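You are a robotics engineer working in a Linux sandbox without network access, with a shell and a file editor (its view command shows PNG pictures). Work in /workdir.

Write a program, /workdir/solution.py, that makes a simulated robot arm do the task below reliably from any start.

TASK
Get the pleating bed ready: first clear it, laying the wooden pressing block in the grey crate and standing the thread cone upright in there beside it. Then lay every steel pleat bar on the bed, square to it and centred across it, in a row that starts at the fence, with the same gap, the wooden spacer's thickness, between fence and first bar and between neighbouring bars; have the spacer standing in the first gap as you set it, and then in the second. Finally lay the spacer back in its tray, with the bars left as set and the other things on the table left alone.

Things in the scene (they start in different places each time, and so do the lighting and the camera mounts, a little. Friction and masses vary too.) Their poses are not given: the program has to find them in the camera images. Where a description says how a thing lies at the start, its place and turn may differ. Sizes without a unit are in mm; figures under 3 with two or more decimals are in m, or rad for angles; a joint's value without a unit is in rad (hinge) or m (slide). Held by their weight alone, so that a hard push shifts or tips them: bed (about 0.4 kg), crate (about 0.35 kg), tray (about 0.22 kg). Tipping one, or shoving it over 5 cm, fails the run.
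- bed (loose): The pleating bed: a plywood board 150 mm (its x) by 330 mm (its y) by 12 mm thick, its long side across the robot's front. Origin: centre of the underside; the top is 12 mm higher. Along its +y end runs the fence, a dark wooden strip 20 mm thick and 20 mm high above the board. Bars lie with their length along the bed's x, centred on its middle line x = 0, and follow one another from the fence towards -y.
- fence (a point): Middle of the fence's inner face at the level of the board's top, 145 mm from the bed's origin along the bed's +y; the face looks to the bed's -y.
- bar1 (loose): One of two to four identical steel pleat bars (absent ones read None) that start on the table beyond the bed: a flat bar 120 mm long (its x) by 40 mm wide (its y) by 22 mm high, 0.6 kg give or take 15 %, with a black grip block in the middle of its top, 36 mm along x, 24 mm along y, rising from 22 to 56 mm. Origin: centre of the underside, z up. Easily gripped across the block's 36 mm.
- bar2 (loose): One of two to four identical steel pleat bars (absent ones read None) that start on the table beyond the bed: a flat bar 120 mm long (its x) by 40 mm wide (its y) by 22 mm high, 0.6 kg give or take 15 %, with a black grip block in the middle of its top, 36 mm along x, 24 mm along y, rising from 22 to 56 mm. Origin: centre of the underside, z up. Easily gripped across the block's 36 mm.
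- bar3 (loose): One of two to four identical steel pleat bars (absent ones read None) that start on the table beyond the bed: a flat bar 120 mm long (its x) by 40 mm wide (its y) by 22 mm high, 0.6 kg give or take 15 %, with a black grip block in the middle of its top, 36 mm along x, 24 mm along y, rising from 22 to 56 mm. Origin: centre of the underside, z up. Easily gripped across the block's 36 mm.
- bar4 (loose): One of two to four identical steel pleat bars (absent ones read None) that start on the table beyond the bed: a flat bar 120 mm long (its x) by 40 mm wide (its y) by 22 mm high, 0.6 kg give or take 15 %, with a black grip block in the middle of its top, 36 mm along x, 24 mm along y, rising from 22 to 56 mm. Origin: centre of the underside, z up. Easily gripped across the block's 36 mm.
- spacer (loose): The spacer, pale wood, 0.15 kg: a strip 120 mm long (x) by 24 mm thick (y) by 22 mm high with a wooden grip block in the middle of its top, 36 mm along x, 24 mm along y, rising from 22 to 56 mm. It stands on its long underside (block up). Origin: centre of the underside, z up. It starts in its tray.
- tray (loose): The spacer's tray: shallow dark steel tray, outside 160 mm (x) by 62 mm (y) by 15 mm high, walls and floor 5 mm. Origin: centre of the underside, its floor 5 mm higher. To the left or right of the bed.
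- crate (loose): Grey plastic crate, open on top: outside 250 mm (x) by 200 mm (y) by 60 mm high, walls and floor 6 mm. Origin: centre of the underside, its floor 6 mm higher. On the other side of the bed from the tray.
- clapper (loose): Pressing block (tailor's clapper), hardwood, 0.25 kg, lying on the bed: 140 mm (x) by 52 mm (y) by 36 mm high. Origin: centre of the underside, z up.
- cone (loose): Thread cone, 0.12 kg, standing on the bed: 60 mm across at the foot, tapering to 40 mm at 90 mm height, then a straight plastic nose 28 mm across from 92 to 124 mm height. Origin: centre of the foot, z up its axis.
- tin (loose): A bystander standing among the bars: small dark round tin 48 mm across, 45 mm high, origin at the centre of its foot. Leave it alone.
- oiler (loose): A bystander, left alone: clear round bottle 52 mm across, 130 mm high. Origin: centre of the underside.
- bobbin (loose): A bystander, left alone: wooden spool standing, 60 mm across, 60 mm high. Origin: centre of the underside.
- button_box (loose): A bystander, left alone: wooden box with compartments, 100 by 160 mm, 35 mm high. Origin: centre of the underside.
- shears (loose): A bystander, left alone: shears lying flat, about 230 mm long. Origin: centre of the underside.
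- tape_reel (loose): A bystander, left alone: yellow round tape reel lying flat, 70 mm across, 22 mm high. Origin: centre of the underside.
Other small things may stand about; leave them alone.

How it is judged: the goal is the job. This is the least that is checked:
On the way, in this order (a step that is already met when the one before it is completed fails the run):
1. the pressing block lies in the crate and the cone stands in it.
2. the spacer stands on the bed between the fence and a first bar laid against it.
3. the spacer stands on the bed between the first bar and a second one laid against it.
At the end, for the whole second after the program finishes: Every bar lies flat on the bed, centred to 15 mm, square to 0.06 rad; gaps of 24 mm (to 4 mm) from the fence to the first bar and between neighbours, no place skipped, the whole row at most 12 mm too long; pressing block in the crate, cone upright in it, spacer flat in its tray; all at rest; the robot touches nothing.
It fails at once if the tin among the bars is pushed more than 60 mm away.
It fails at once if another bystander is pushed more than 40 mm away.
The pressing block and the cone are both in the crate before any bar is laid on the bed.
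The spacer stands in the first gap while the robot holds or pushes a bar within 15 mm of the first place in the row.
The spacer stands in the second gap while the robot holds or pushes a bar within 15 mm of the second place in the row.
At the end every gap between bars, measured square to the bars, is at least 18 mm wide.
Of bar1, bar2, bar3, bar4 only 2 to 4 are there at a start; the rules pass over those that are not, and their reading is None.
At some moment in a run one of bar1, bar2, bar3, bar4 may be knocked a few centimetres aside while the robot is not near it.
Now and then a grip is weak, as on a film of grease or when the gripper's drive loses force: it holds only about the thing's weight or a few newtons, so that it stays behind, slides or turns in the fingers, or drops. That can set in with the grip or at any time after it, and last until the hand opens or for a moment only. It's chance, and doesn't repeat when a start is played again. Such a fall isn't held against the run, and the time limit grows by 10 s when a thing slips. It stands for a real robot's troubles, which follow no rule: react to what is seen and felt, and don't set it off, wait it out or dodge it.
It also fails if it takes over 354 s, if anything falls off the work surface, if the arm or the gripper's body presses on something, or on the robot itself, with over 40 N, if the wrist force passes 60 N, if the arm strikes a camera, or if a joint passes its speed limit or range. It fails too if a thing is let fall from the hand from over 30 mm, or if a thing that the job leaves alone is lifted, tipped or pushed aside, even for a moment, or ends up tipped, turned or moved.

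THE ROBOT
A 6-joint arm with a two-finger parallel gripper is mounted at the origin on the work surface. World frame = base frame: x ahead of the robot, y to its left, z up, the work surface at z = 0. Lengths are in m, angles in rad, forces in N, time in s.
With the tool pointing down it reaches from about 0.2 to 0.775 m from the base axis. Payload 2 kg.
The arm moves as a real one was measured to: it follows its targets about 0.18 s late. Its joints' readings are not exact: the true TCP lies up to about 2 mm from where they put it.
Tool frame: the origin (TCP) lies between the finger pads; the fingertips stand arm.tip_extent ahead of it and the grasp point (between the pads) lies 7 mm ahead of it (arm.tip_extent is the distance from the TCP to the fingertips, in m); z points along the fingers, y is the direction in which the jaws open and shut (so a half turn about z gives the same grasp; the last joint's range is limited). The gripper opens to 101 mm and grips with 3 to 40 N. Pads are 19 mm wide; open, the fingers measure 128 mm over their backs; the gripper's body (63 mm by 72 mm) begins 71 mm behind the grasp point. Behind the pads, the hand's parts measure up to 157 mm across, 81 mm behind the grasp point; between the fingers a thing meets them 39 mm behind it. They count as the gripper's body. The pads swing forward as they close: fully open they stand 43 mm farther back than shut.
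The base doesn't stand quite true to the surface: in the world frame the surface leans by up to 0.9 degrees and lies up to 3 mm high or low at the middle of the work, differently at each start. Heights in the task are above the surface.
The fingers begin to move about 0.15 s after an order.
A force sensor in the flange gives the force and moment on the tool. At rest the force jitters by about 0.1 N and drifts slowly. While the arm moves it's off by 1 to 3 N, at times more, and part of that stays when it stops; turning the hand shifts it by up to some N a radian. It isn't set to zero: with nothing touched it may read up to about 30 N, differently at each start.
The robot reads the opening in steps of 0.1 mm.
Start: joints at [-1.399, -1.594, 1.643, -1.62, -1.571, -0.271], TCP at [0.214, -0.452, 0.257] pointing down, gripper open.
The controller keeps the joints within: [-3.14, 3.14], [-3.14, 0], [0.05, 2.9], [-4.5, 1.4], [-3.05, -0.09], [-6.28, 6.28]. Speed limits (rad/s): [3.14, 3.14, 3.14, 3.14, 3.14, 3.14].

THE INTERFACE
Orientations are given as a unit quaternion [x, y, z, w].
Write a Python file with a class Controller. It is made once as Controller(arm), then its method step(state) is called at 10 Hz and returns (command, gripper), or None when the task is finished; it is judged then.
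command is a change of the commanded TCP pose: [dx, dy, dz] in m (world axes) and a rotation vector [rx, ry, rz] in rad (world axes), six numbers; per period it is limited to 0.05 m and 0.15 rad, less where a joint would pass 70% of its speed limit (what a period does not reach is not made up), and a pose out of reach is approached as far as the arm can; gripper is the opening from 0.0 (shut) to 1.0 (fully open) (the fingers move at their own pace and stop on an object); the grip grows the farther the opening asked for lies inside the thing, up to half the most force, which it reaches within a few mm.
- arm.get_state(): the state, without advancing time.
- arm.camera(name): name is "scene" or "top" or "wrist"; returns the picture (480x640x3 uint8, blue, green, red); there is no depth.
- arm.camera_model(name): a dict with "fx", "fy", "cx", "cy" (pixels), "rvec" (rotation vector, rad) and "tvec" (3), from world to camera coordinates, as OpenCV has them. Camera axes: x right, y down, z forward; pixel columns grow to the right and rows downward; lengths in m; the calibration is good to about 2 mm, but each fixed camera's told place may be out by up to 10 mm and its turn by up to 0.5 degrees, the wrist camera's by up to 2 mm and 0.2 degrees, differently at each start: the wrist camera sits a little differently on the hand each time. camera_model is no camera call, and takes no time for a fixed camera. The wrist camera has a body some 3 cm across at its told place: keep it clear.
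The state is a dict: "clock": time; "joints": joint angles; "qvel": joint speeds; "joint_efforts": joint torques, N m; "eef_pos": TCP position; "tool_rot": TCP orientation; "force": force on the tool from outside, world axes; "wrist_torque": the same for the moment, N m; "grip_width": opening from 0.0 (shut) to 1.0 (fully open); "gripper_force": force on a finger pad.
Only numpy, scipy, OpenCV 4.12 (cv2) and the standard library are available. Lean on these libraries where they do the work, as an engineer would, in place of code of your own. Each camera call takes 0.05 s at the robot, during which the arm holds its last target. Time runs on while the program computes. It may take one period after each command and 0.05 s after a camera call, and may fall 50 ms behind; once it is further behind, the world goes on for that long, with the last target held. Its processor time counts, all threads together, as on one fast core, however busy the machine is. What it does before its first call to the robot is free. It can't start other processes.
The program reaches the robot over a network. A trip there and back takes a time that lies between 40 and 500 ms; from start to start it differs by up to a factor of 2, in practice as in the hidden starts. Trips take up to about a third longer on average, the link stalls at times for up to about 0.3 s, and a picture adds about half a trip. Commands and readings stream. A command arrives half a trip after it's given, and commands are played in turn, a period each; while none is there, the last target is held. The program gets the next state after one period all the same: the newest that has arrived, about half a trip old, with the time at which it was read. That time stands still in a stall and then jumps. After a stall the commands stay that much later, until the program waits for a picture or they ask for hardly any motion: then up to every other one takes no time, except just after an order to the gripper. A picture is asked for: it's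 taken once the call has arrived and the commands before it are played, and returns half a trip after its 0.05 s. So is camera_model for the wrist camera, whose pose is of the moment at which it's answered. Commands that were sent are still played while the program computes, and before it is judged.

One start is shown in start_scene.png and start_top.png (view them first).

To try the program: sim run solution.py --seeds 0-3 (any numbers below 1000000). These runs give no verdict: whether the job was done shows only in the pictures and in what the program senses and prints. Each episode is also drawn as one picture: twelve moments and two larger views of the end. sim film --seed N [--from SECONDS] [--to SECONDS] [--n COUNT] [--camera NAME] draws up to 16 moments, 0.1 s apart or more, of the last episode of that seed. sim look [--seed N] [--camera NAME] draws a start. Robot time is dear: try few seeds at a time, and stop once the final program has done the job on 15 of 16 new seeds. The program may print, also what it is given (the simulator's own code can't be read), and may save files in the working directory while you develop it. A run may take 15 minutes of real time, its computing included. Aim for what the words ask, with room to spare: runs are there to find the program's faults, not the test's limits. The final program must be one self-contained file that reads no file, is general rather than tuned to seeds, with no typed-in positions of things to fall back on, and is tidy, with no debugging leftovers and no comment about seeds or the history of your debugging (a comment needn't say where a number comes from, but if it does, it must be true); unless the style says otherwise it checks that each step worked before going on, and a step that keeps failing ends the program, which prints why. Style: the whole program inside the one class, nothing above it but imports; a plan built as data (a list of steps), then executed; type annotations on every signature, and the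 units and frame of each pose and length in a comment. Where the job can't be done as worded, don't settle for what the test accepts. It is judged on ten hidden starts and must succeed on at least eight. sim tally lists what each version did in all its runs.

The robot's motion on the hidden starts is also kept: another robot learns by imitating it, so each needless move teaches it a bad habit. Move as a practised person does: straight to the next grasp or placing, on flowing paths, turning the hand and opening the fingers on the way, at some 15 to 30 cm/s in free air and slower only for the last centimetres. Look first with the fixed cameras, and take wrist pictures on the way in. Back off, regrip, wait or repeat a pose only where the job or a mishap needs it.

View /workdir/start_scene.png

View /workdir/start_top.png

```bash
cd /workdir; ls -la; sim --help; sim run --help; sim look --help; sim film --help; nproc; python3 -V; python3 -c "import scipy,numpy;print(scipy.__version__,numpy.__version__)"; pip list 2>/dev/null
```

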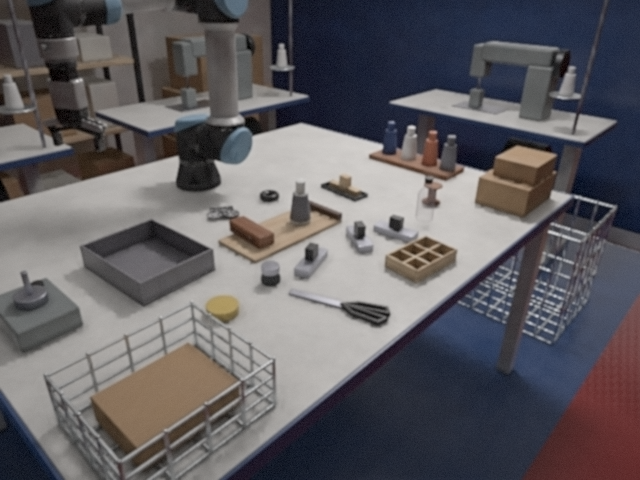

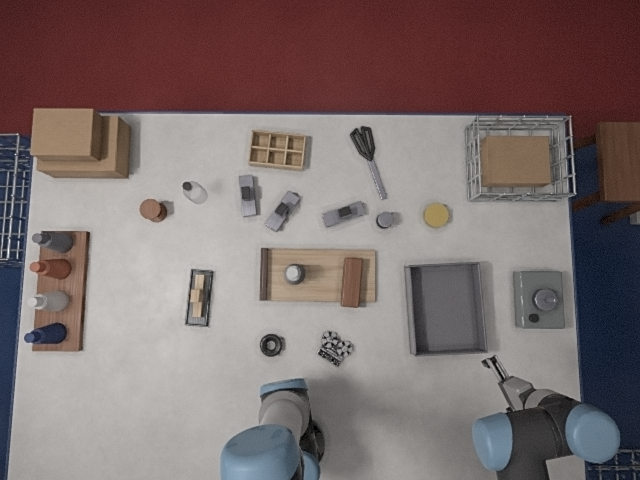

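```text
total 844
drwxr-xr-x  3 agent agent   4096 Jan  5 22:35 .
drwxr-xr-x 23 root  root    4096 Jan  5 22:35 ..
drwxr-xr-x  2 agent agent   4096 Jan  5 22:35 pics
-rw-r--r--  1 agent agent 437866 Jan  1  1970 start_scene.png
-rw-r--r--  1 agent agent 413226 Jan  1  1970 start_top.png
usage: sim [-h] {run,look,film,tally} ...

positional arguments:
  {run,look,film,tally}

options:
  -h, --help            show this help message and exit
usage: sim run [-h] [--seeds SEEDS] [--film] program

positional arguments:
  program

options:
  -h, --help     show this help message and exit
  --seeds SEEDS
  --film
usage: sim look [-h] [--seed SEED] [--camera CAMERA]

options:
  -h, --help       show this help message and exit
  --seed SEED
  --camera CAMERA
usage: sim film [-h] [--seed SEED] [--from START] [--to STOP] [--n N]
                [--camera CAMERA]

options:
  -h, --help       show this help message and exit
  --seed SEED
  --from START
  --to STOP
  --n N
  --camera CAMERA
4
Python 3.13.15
1.16.1 2.3.5
```

```bash
cd /workdir; mkdir -p dev data; cat > dev/probe.py <<'E'
import numpy as np, cv2, pickle, time, os
class Controller:
    def __init__(self, arm):
        self.arm=arm
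        print([a for a in dir(arm) if not a.startswith('_')], arm.tip_extent)
    def step(self, s):
        d={'state':s}
        for n in ('top','scene','wrist'):
            d[n]=(self.arm.camera(n), self.arm.camera_model(n))
            print(n, d[n][1], self.arm.get_state()['clock'])
        print(s)
        pickle.dump(d,open('/workdir/data/start_%d.pkl'%(time.time()*1000),'wb'))
        return None
E
time sim run dev/probe.py --seeds 0-1; ls data pics; sim look --seed 1 --camera wrist; sim tally
```

```text
seed 0: ran (1.82 s)
  peaks (forces smoothed over 0.04 s; joint_speed as a share of its limit): {'wrist_N': 0.02, 'joint_speed': 0.0}
  printed:
    ['IKError', 'camera', 'camera_model', 'get_state', 'tip_extent'] 0.022
    top {'fx': 438.7828103889819, 'fy': 438.7828103889819, 'cx': 316.43773312332104, 'cy': 238.41846866928338, 'rvec': array([ 2.13201856, -2.15490698,  0.14835366]), 'tvec': array([-0.05093727,  0.59469306,  1.200294  ])} 0.1167
    scene {'fx': 504.2629174456422, 'fy': 504.2629174456422, 'cx': 316.0934156629666, 'cy': 235.07481581907058, 'rvec': array([ 1.9414872 ,  0.75059322, -0.44470437]), 'tvec': array([-0.40393213, -0.1550818 ,  1.7349351 ])} 0.275
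    wrist {'fx': 489.8156217439159, 'fy': 489.8156217439159, 'cx': 321.60797830205746, 'cy': 240.01232362332428, 'rvec': array([-0.65846671,  2.9242932 ,  0.58842447]), 'tvec': array([0.00142253, 0.38339827, 0.60477746])} 0.4917
    {'clock': 0.0, 'joints': array([-1.399296, -1.5939  ,  1.6434  , -1.6203  , -1.5708  , -0.271308]), 'qvel': array([ 0.00129759, -0.00104662, -0.00280002, -0.00152867, -0.00263601,
           -0.00022461]), 'joint_efforts': array([-1.48942165e-01, -2.12618649e+01, -2.25356688e+01, -2.41365525e+00,
           -4.47182071e-04,  1.56696570e-03]), 'eef_pos': array([ 0.21424088, -0.45176778,  0.25699387]), 'tool_rot': array([ 8.45126801e-01, -5.34565889e-01, -1.29563849e-07,  2.59411470e-06]), 'force': array([  3.47195455,   6.27980672, -10.49358764]), 'wrist_torque': array([ 0.19574481, -0.01966873,  0.05454107]), 'gripper_force': 0.0, 'grip_width': 0.9999305555555557}
seed 1: ran (1.86 s)
  peaks (forces smoothed over 0.04 s; joint_speed as a share of its limit): {'wrist_N': 0.02, 'joint_speed': 0.0}
  printed:
    ['IKError', 'camera', 'camera_model', 'get_state', 'tip_extent'] 0.022
    top {'fx': 438.7828103889819, 'fy': 438.7828103889819, 'cx': 316.43773312332104, 'cy': 238.41846866928338, 'rvec': array([ 2.12451565, -2.16809901,  0.14674209]), 'tvec': array([-0.0248961 ,  0.58603153,  1.22046916])} 0.125
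    scene {'fx': 504.2629174456422, 'fy': 504.2629174456422, 'cx': 316.0934156629666, 'cy': 235.07481581907058, 'rvec': array([ 1.92072075,  0.72788926, -0.45533947]), 'tvec': array([-0.41226587, -0.15226131,  1.73315662])} 0.2833
    wrist {'fx': 489.8156217439159, 'fy': 489.8156217439159, 'cx': 321.60797830205746, 'cy': 240.01232362332428, 'rvec': array([-0.65846676,  2.92429313,  0.58842451]), 'tvec': array([0.00142064, 0.38339837, 0.60477617])} 0.525
    {'clock': 0.0, 'joints': array([-1.399296, -1.5939  ,  1.6434  , -1.6203  , -1.5708  , -0.271296]), 'qvel': array([-0.00034692,  0.00057705, -0.0020432 , -0.00068529,  0.00366512,
            0.00262445]), 'joint_efforts': array([ 2.56864412e-01, -2.15564748e+01, -2.25142577e+01, -2.40104325e+00,
            2.72163773e-02,  3.60354743e-03]), 'eef_pos': array([ 0.21424088, -0.45176778,  0.25699387]), 'tool_rot': array([ 8.45123594e-01, -5.34570960e-01, -1.29548284e-07,  2.59411548e-06]), 'force': array([ 0.82651104, -6.26713334, -2.71347923]), 'wrist_torque': array([0.02696653, 0.0129241 , 0.00191676]), 'gripper_force': 0.0, 'grip_width': 0.9999305555555557}
2 run
data:
start_1799188585716.pkl
start_1799188585776.pkl

pics:
picture: /workdir/pics/look_1.png
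version 1, dev/probe.py: 2 runs, on seeds 0-1; peak wrist force 0 N, highest fall 0 mm, largest shift of a thing to be left alone 0 mm
The program as it stands hasn't run.

real	0m3.290s
user	0m0.023s
sys	0m0.004s
```

```bash
cd /workdir; rm data/*; cat > dev/probe.py <<'E'
import numpy as np, cv2, pickle, time, os
class Controller:
    def __init__(self, arm):
        self.arm=arm
    def step(self, s):
        d={'state':s}
        for n in ('top','scene','wrist'):
            d[n]=(self.arm.camera(n), self.arm.camera_model(n))
        d['top2']=self.arm.camera('top')
        k='%d'%(time.time()*1e6)
        print('KEY',k)
        pickle.dump(d,open('/workdir/data/k_%s.pkl'%k,'wb'))
        return None
E
sim run dev/probe.py --seeds 0-23 > o.txt; python3 - <<'E'
import re,os
t=open('/workdir/o.txt').read()
for s,k in re.findall(r'seed (\d+):.*?KEY (\d+)',t,re.S): os.rename(f'/workdir/data/k_{k}.pkl',f'/workdir/data/s{s}.pkl')
import pickle,cv2,numpy as np
D=[pickle.load(open(f'/workdir/data/s{i}.pkl','rb')) for i in range(24)]
for j in range(2):
  ims=[d['top'][0][90:400,80:560] for d in D[j*12:j*12+12]]
  cv2.imwrite(f'/workdir/pics/tops{j}.png',np.vstack([np.hstack(ims[i*3:i*3+3]) for i in range(4)]))
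cv2.imwrite('/workdir/pics/w.png',D[0]['wrist'][0])
E
grep ran o.txt
```

View /workdir/pics/tops0.png

View /workdir/pics/tops1.png

View /workdir/pics/w.png

```text
seed 0: ran (1.98 s)
seed 1: ran (2.02 s)
seed 2: ran (2.04 s)
seed 3: ran (2.01 s)
seed 4: ran (2.15 s)
seed 5: ran (2.13 s)
seed 6: ran (2.36 s)
seed 7: ran (2.07 s)
seed 8: ran (2.36 s)
seed 9: ran (2.14 s)
seed 10: ran (2.15 s)
seed 11: ran (2.18 s)
seed 12: ran (2.07 s)
seed 13: ran (2.24 s)
seed 14: ran (2.31 s)
seed 15: ran (1.99 s)
seed 16: ran (2.33 s)
seed 17: ran (2.31 s)
seed 18: ran (2.25 s)
seed 19: ran (2.38 s)
seed 20: ran (2.31 s)
seed 21: ran (2.33 s)
seed 22: ran (2.07 s)
seed 23: ran (2.3 s)
```

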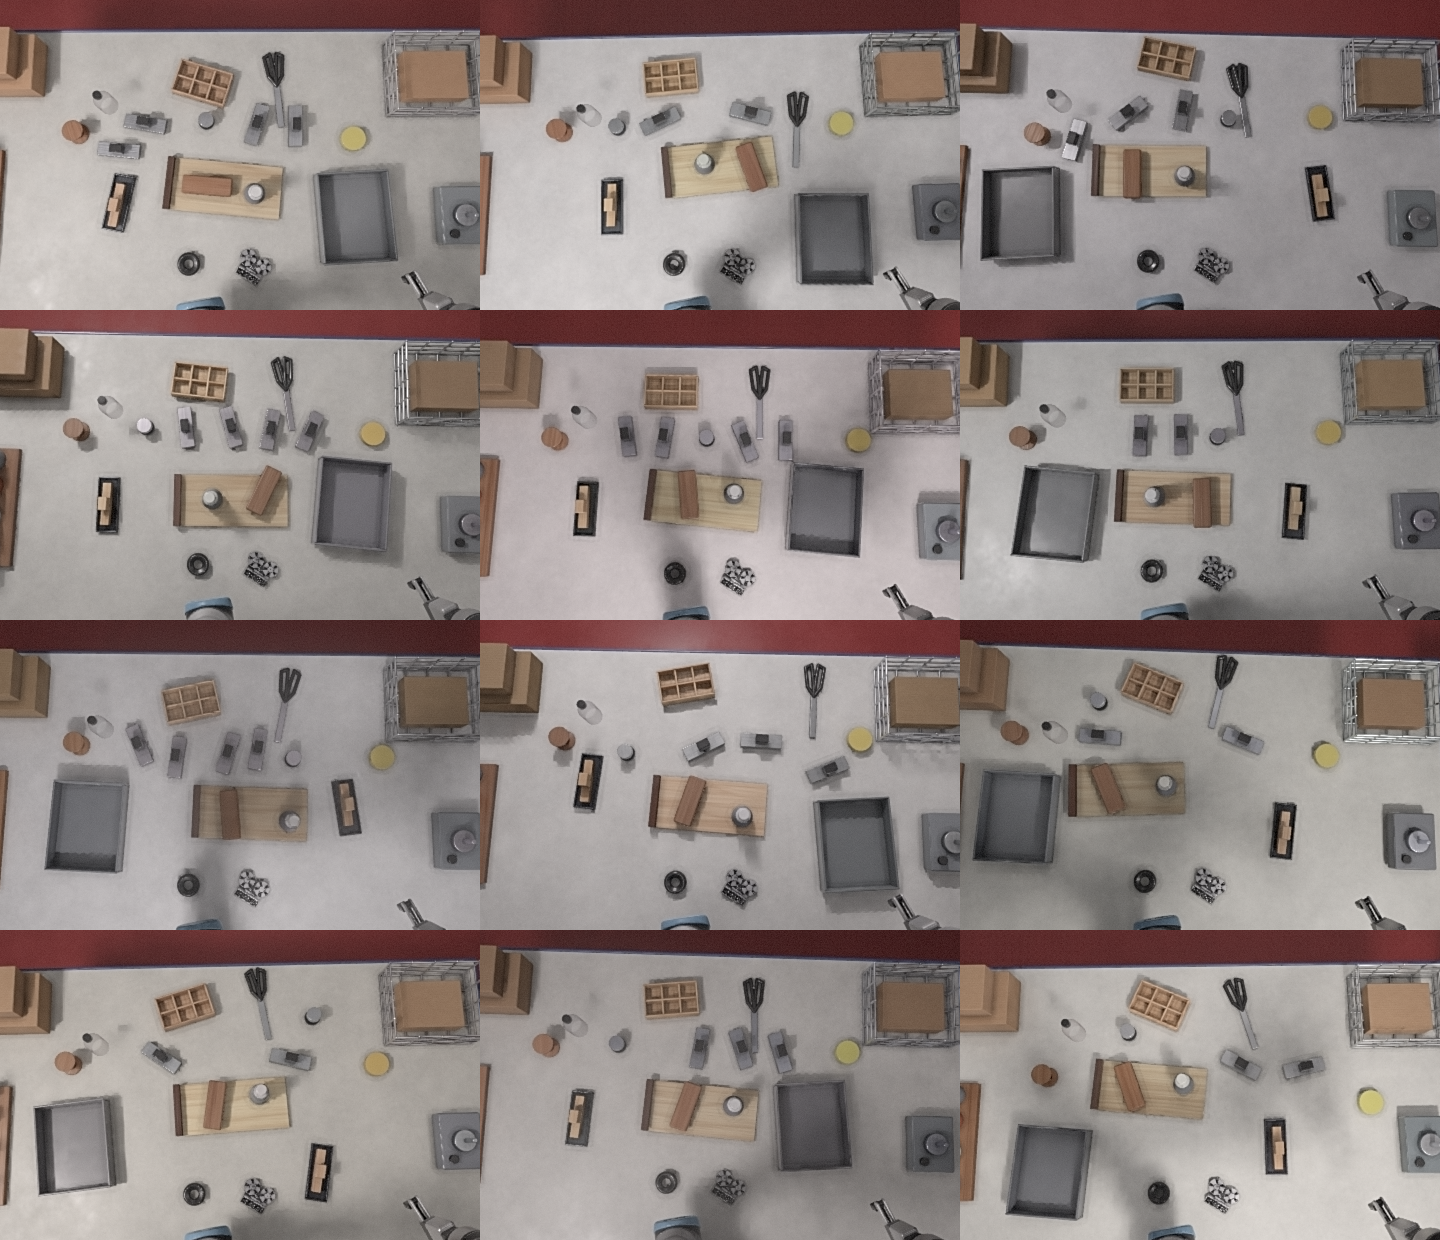

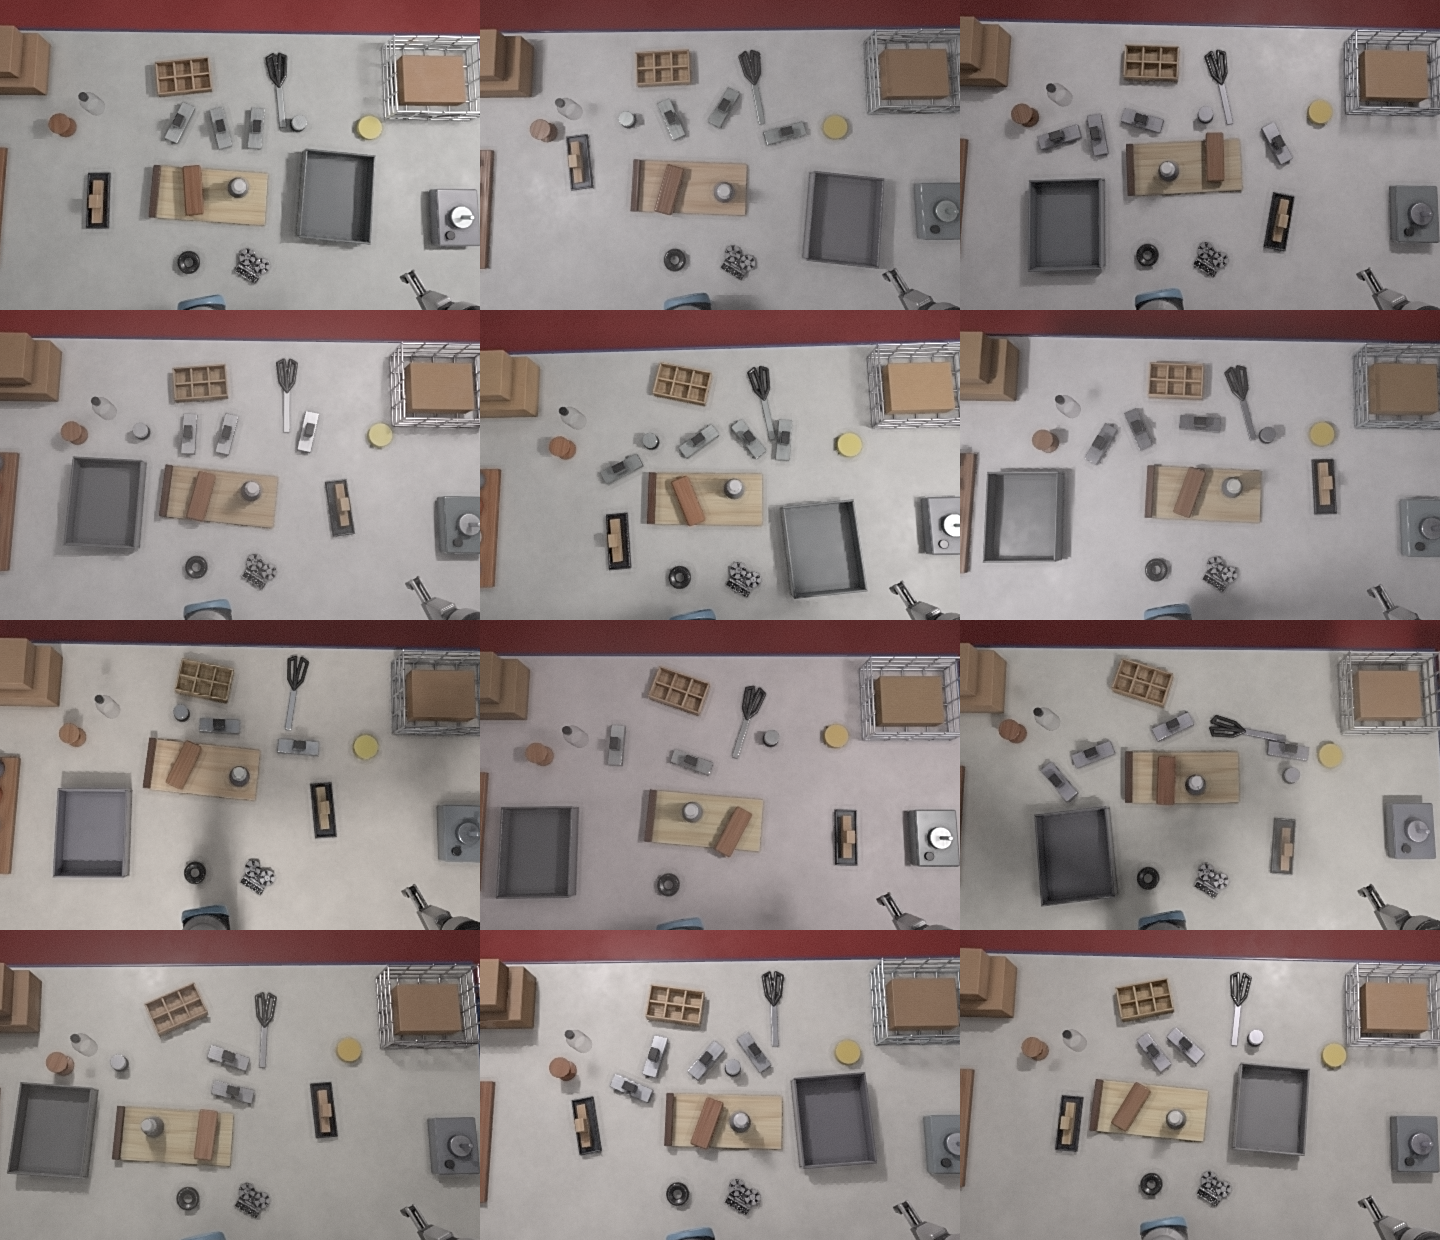

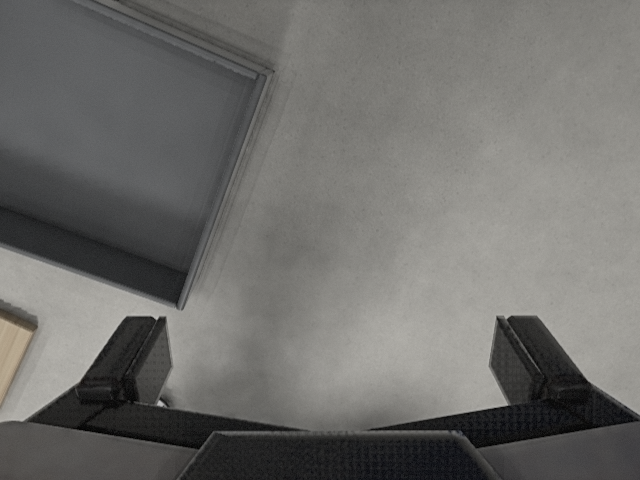

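```bash
cd /workdir; python3 - <<'E'
import pickle,cv2,numpy as np
from scipy.spatial.transform import Rotation as R
np.set_printoptions(precision=4,suppress=True)
for i in range(4):
    d=pickle.load(open(f'data/s{i}.pkl','rb'))
    for n in ('top','scene','wrist'):
        m=d[n][1]; Rc=R.from_rotvec(m['rvec']).as_matrix(); c=-Rc.T@m['tvec']
        print(n,c,Rc[2])
    s=d['state'];Rt=R.from_quat(s['tool_rot']).as_matrix()
    print('cam in tool',Rt.T@(c-s['eef_pos']));print(Rt.T@Rc.T)
print(Rt)
D=[pickle.load(open(f'/workdir/data/s{i}.pkl','rb')) for i in (0,20)]
cv2.imwrite('pics/a.png',np.vstack([cv2.resize(d['top'][0][150:350,130:500],None,fx=4,fy=4,interpolation=cv2.INTER_CUBIC) for d in D]))
cv2.imwrite('pics/b.png',np.vstack([cv2.resize(d['scene'][0][150:340,70:480],None,fx=3.5,fy=3.5,interpolation=cv2.INTER_CUBIC) for d in D]))
print(np.std(D[0]['top'][0].astype(float)-D[0]['top2'])/1.41)
E
```

View /workdir/pics/a.png

View /workdir/pics/b.png

```text
top [ 0.4151 -0.0642  1.273 ] [ 0.144   0.0055 -0.9896]
scene [ 1.3737 -0.9295  0.668 ] [-0.5906  0.6613 -0.4625]
wrist [ 0.2532 -0.5301  0.4094] [-0.1659  0.3494 -0.9222]
cam in tool [ 0.0875 -0.0016 -0.1524]
[[ 0.0002 -0.9222 -0.3868]
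 [ 1.      0.0001  0.0002]
 [-0.0002 -0.3868  0.9222]]
top [ 0.4083 -0.0404  1.2904] [ 0.1404  0.0029 -0.9901]
scene [ 1.3858 -0.9436  0.6214] [-0.596   0.6733 -0.4375]
wrist [ 0.2532 -0.5301  0.4094] [-0.1659  0.3494 -0.9222]
cam in tool [ 0.0875 -0.0016 -0.1524]
[[ 0.0002 -0.9222 -0.3868]
 [ 1.      0.0001  0.0002]
 [-0.0002 -0.3868  0.9222]]
top [ 0.4038 -0.0399  1.2971] [ 0.1531 -0.0114 -0.9881]
scene [ 1.3898 -0.9213  0.6472] [-0.6005  0.6528 -0.4618]
wrist [ 0.2532 -0.5301  0.4094] [-0.1659  0.3494 -0.9222]
cam in tool [ 0.0875 -0.0016 -0.1524]
[[ 0.0002 -0.9222 -0.3868]
 [ 1.      0.0001  0.0002]
 [-0.0002 -0.3868  0.9222]]
top [ 0.4005 -0.0486  1.2932] [ 0.1355  0.0111 -0.9907]
scene [ 1.3822 -0.9319  0.6621] [-0.5899  0.651  -0.4776]
wrist [ 0.2532 -0.5301  0.4094] [-0.1659  0.3494 -0.9222]
cam in tool [ 0.0875 -0.0016 -0.1524]
[[ 0.0002 -0.9222 -0.3868]
 [ 1.      0.0001  0.0002]
 [-0.0002 -0.3868  0.9222]]
[[ 0.4285 -0.9036 -0.    ]
 [-0.9036 -0.4285 -0.    ]
 [ 0.      0.     -1.    ]]
2.192059298566628
```

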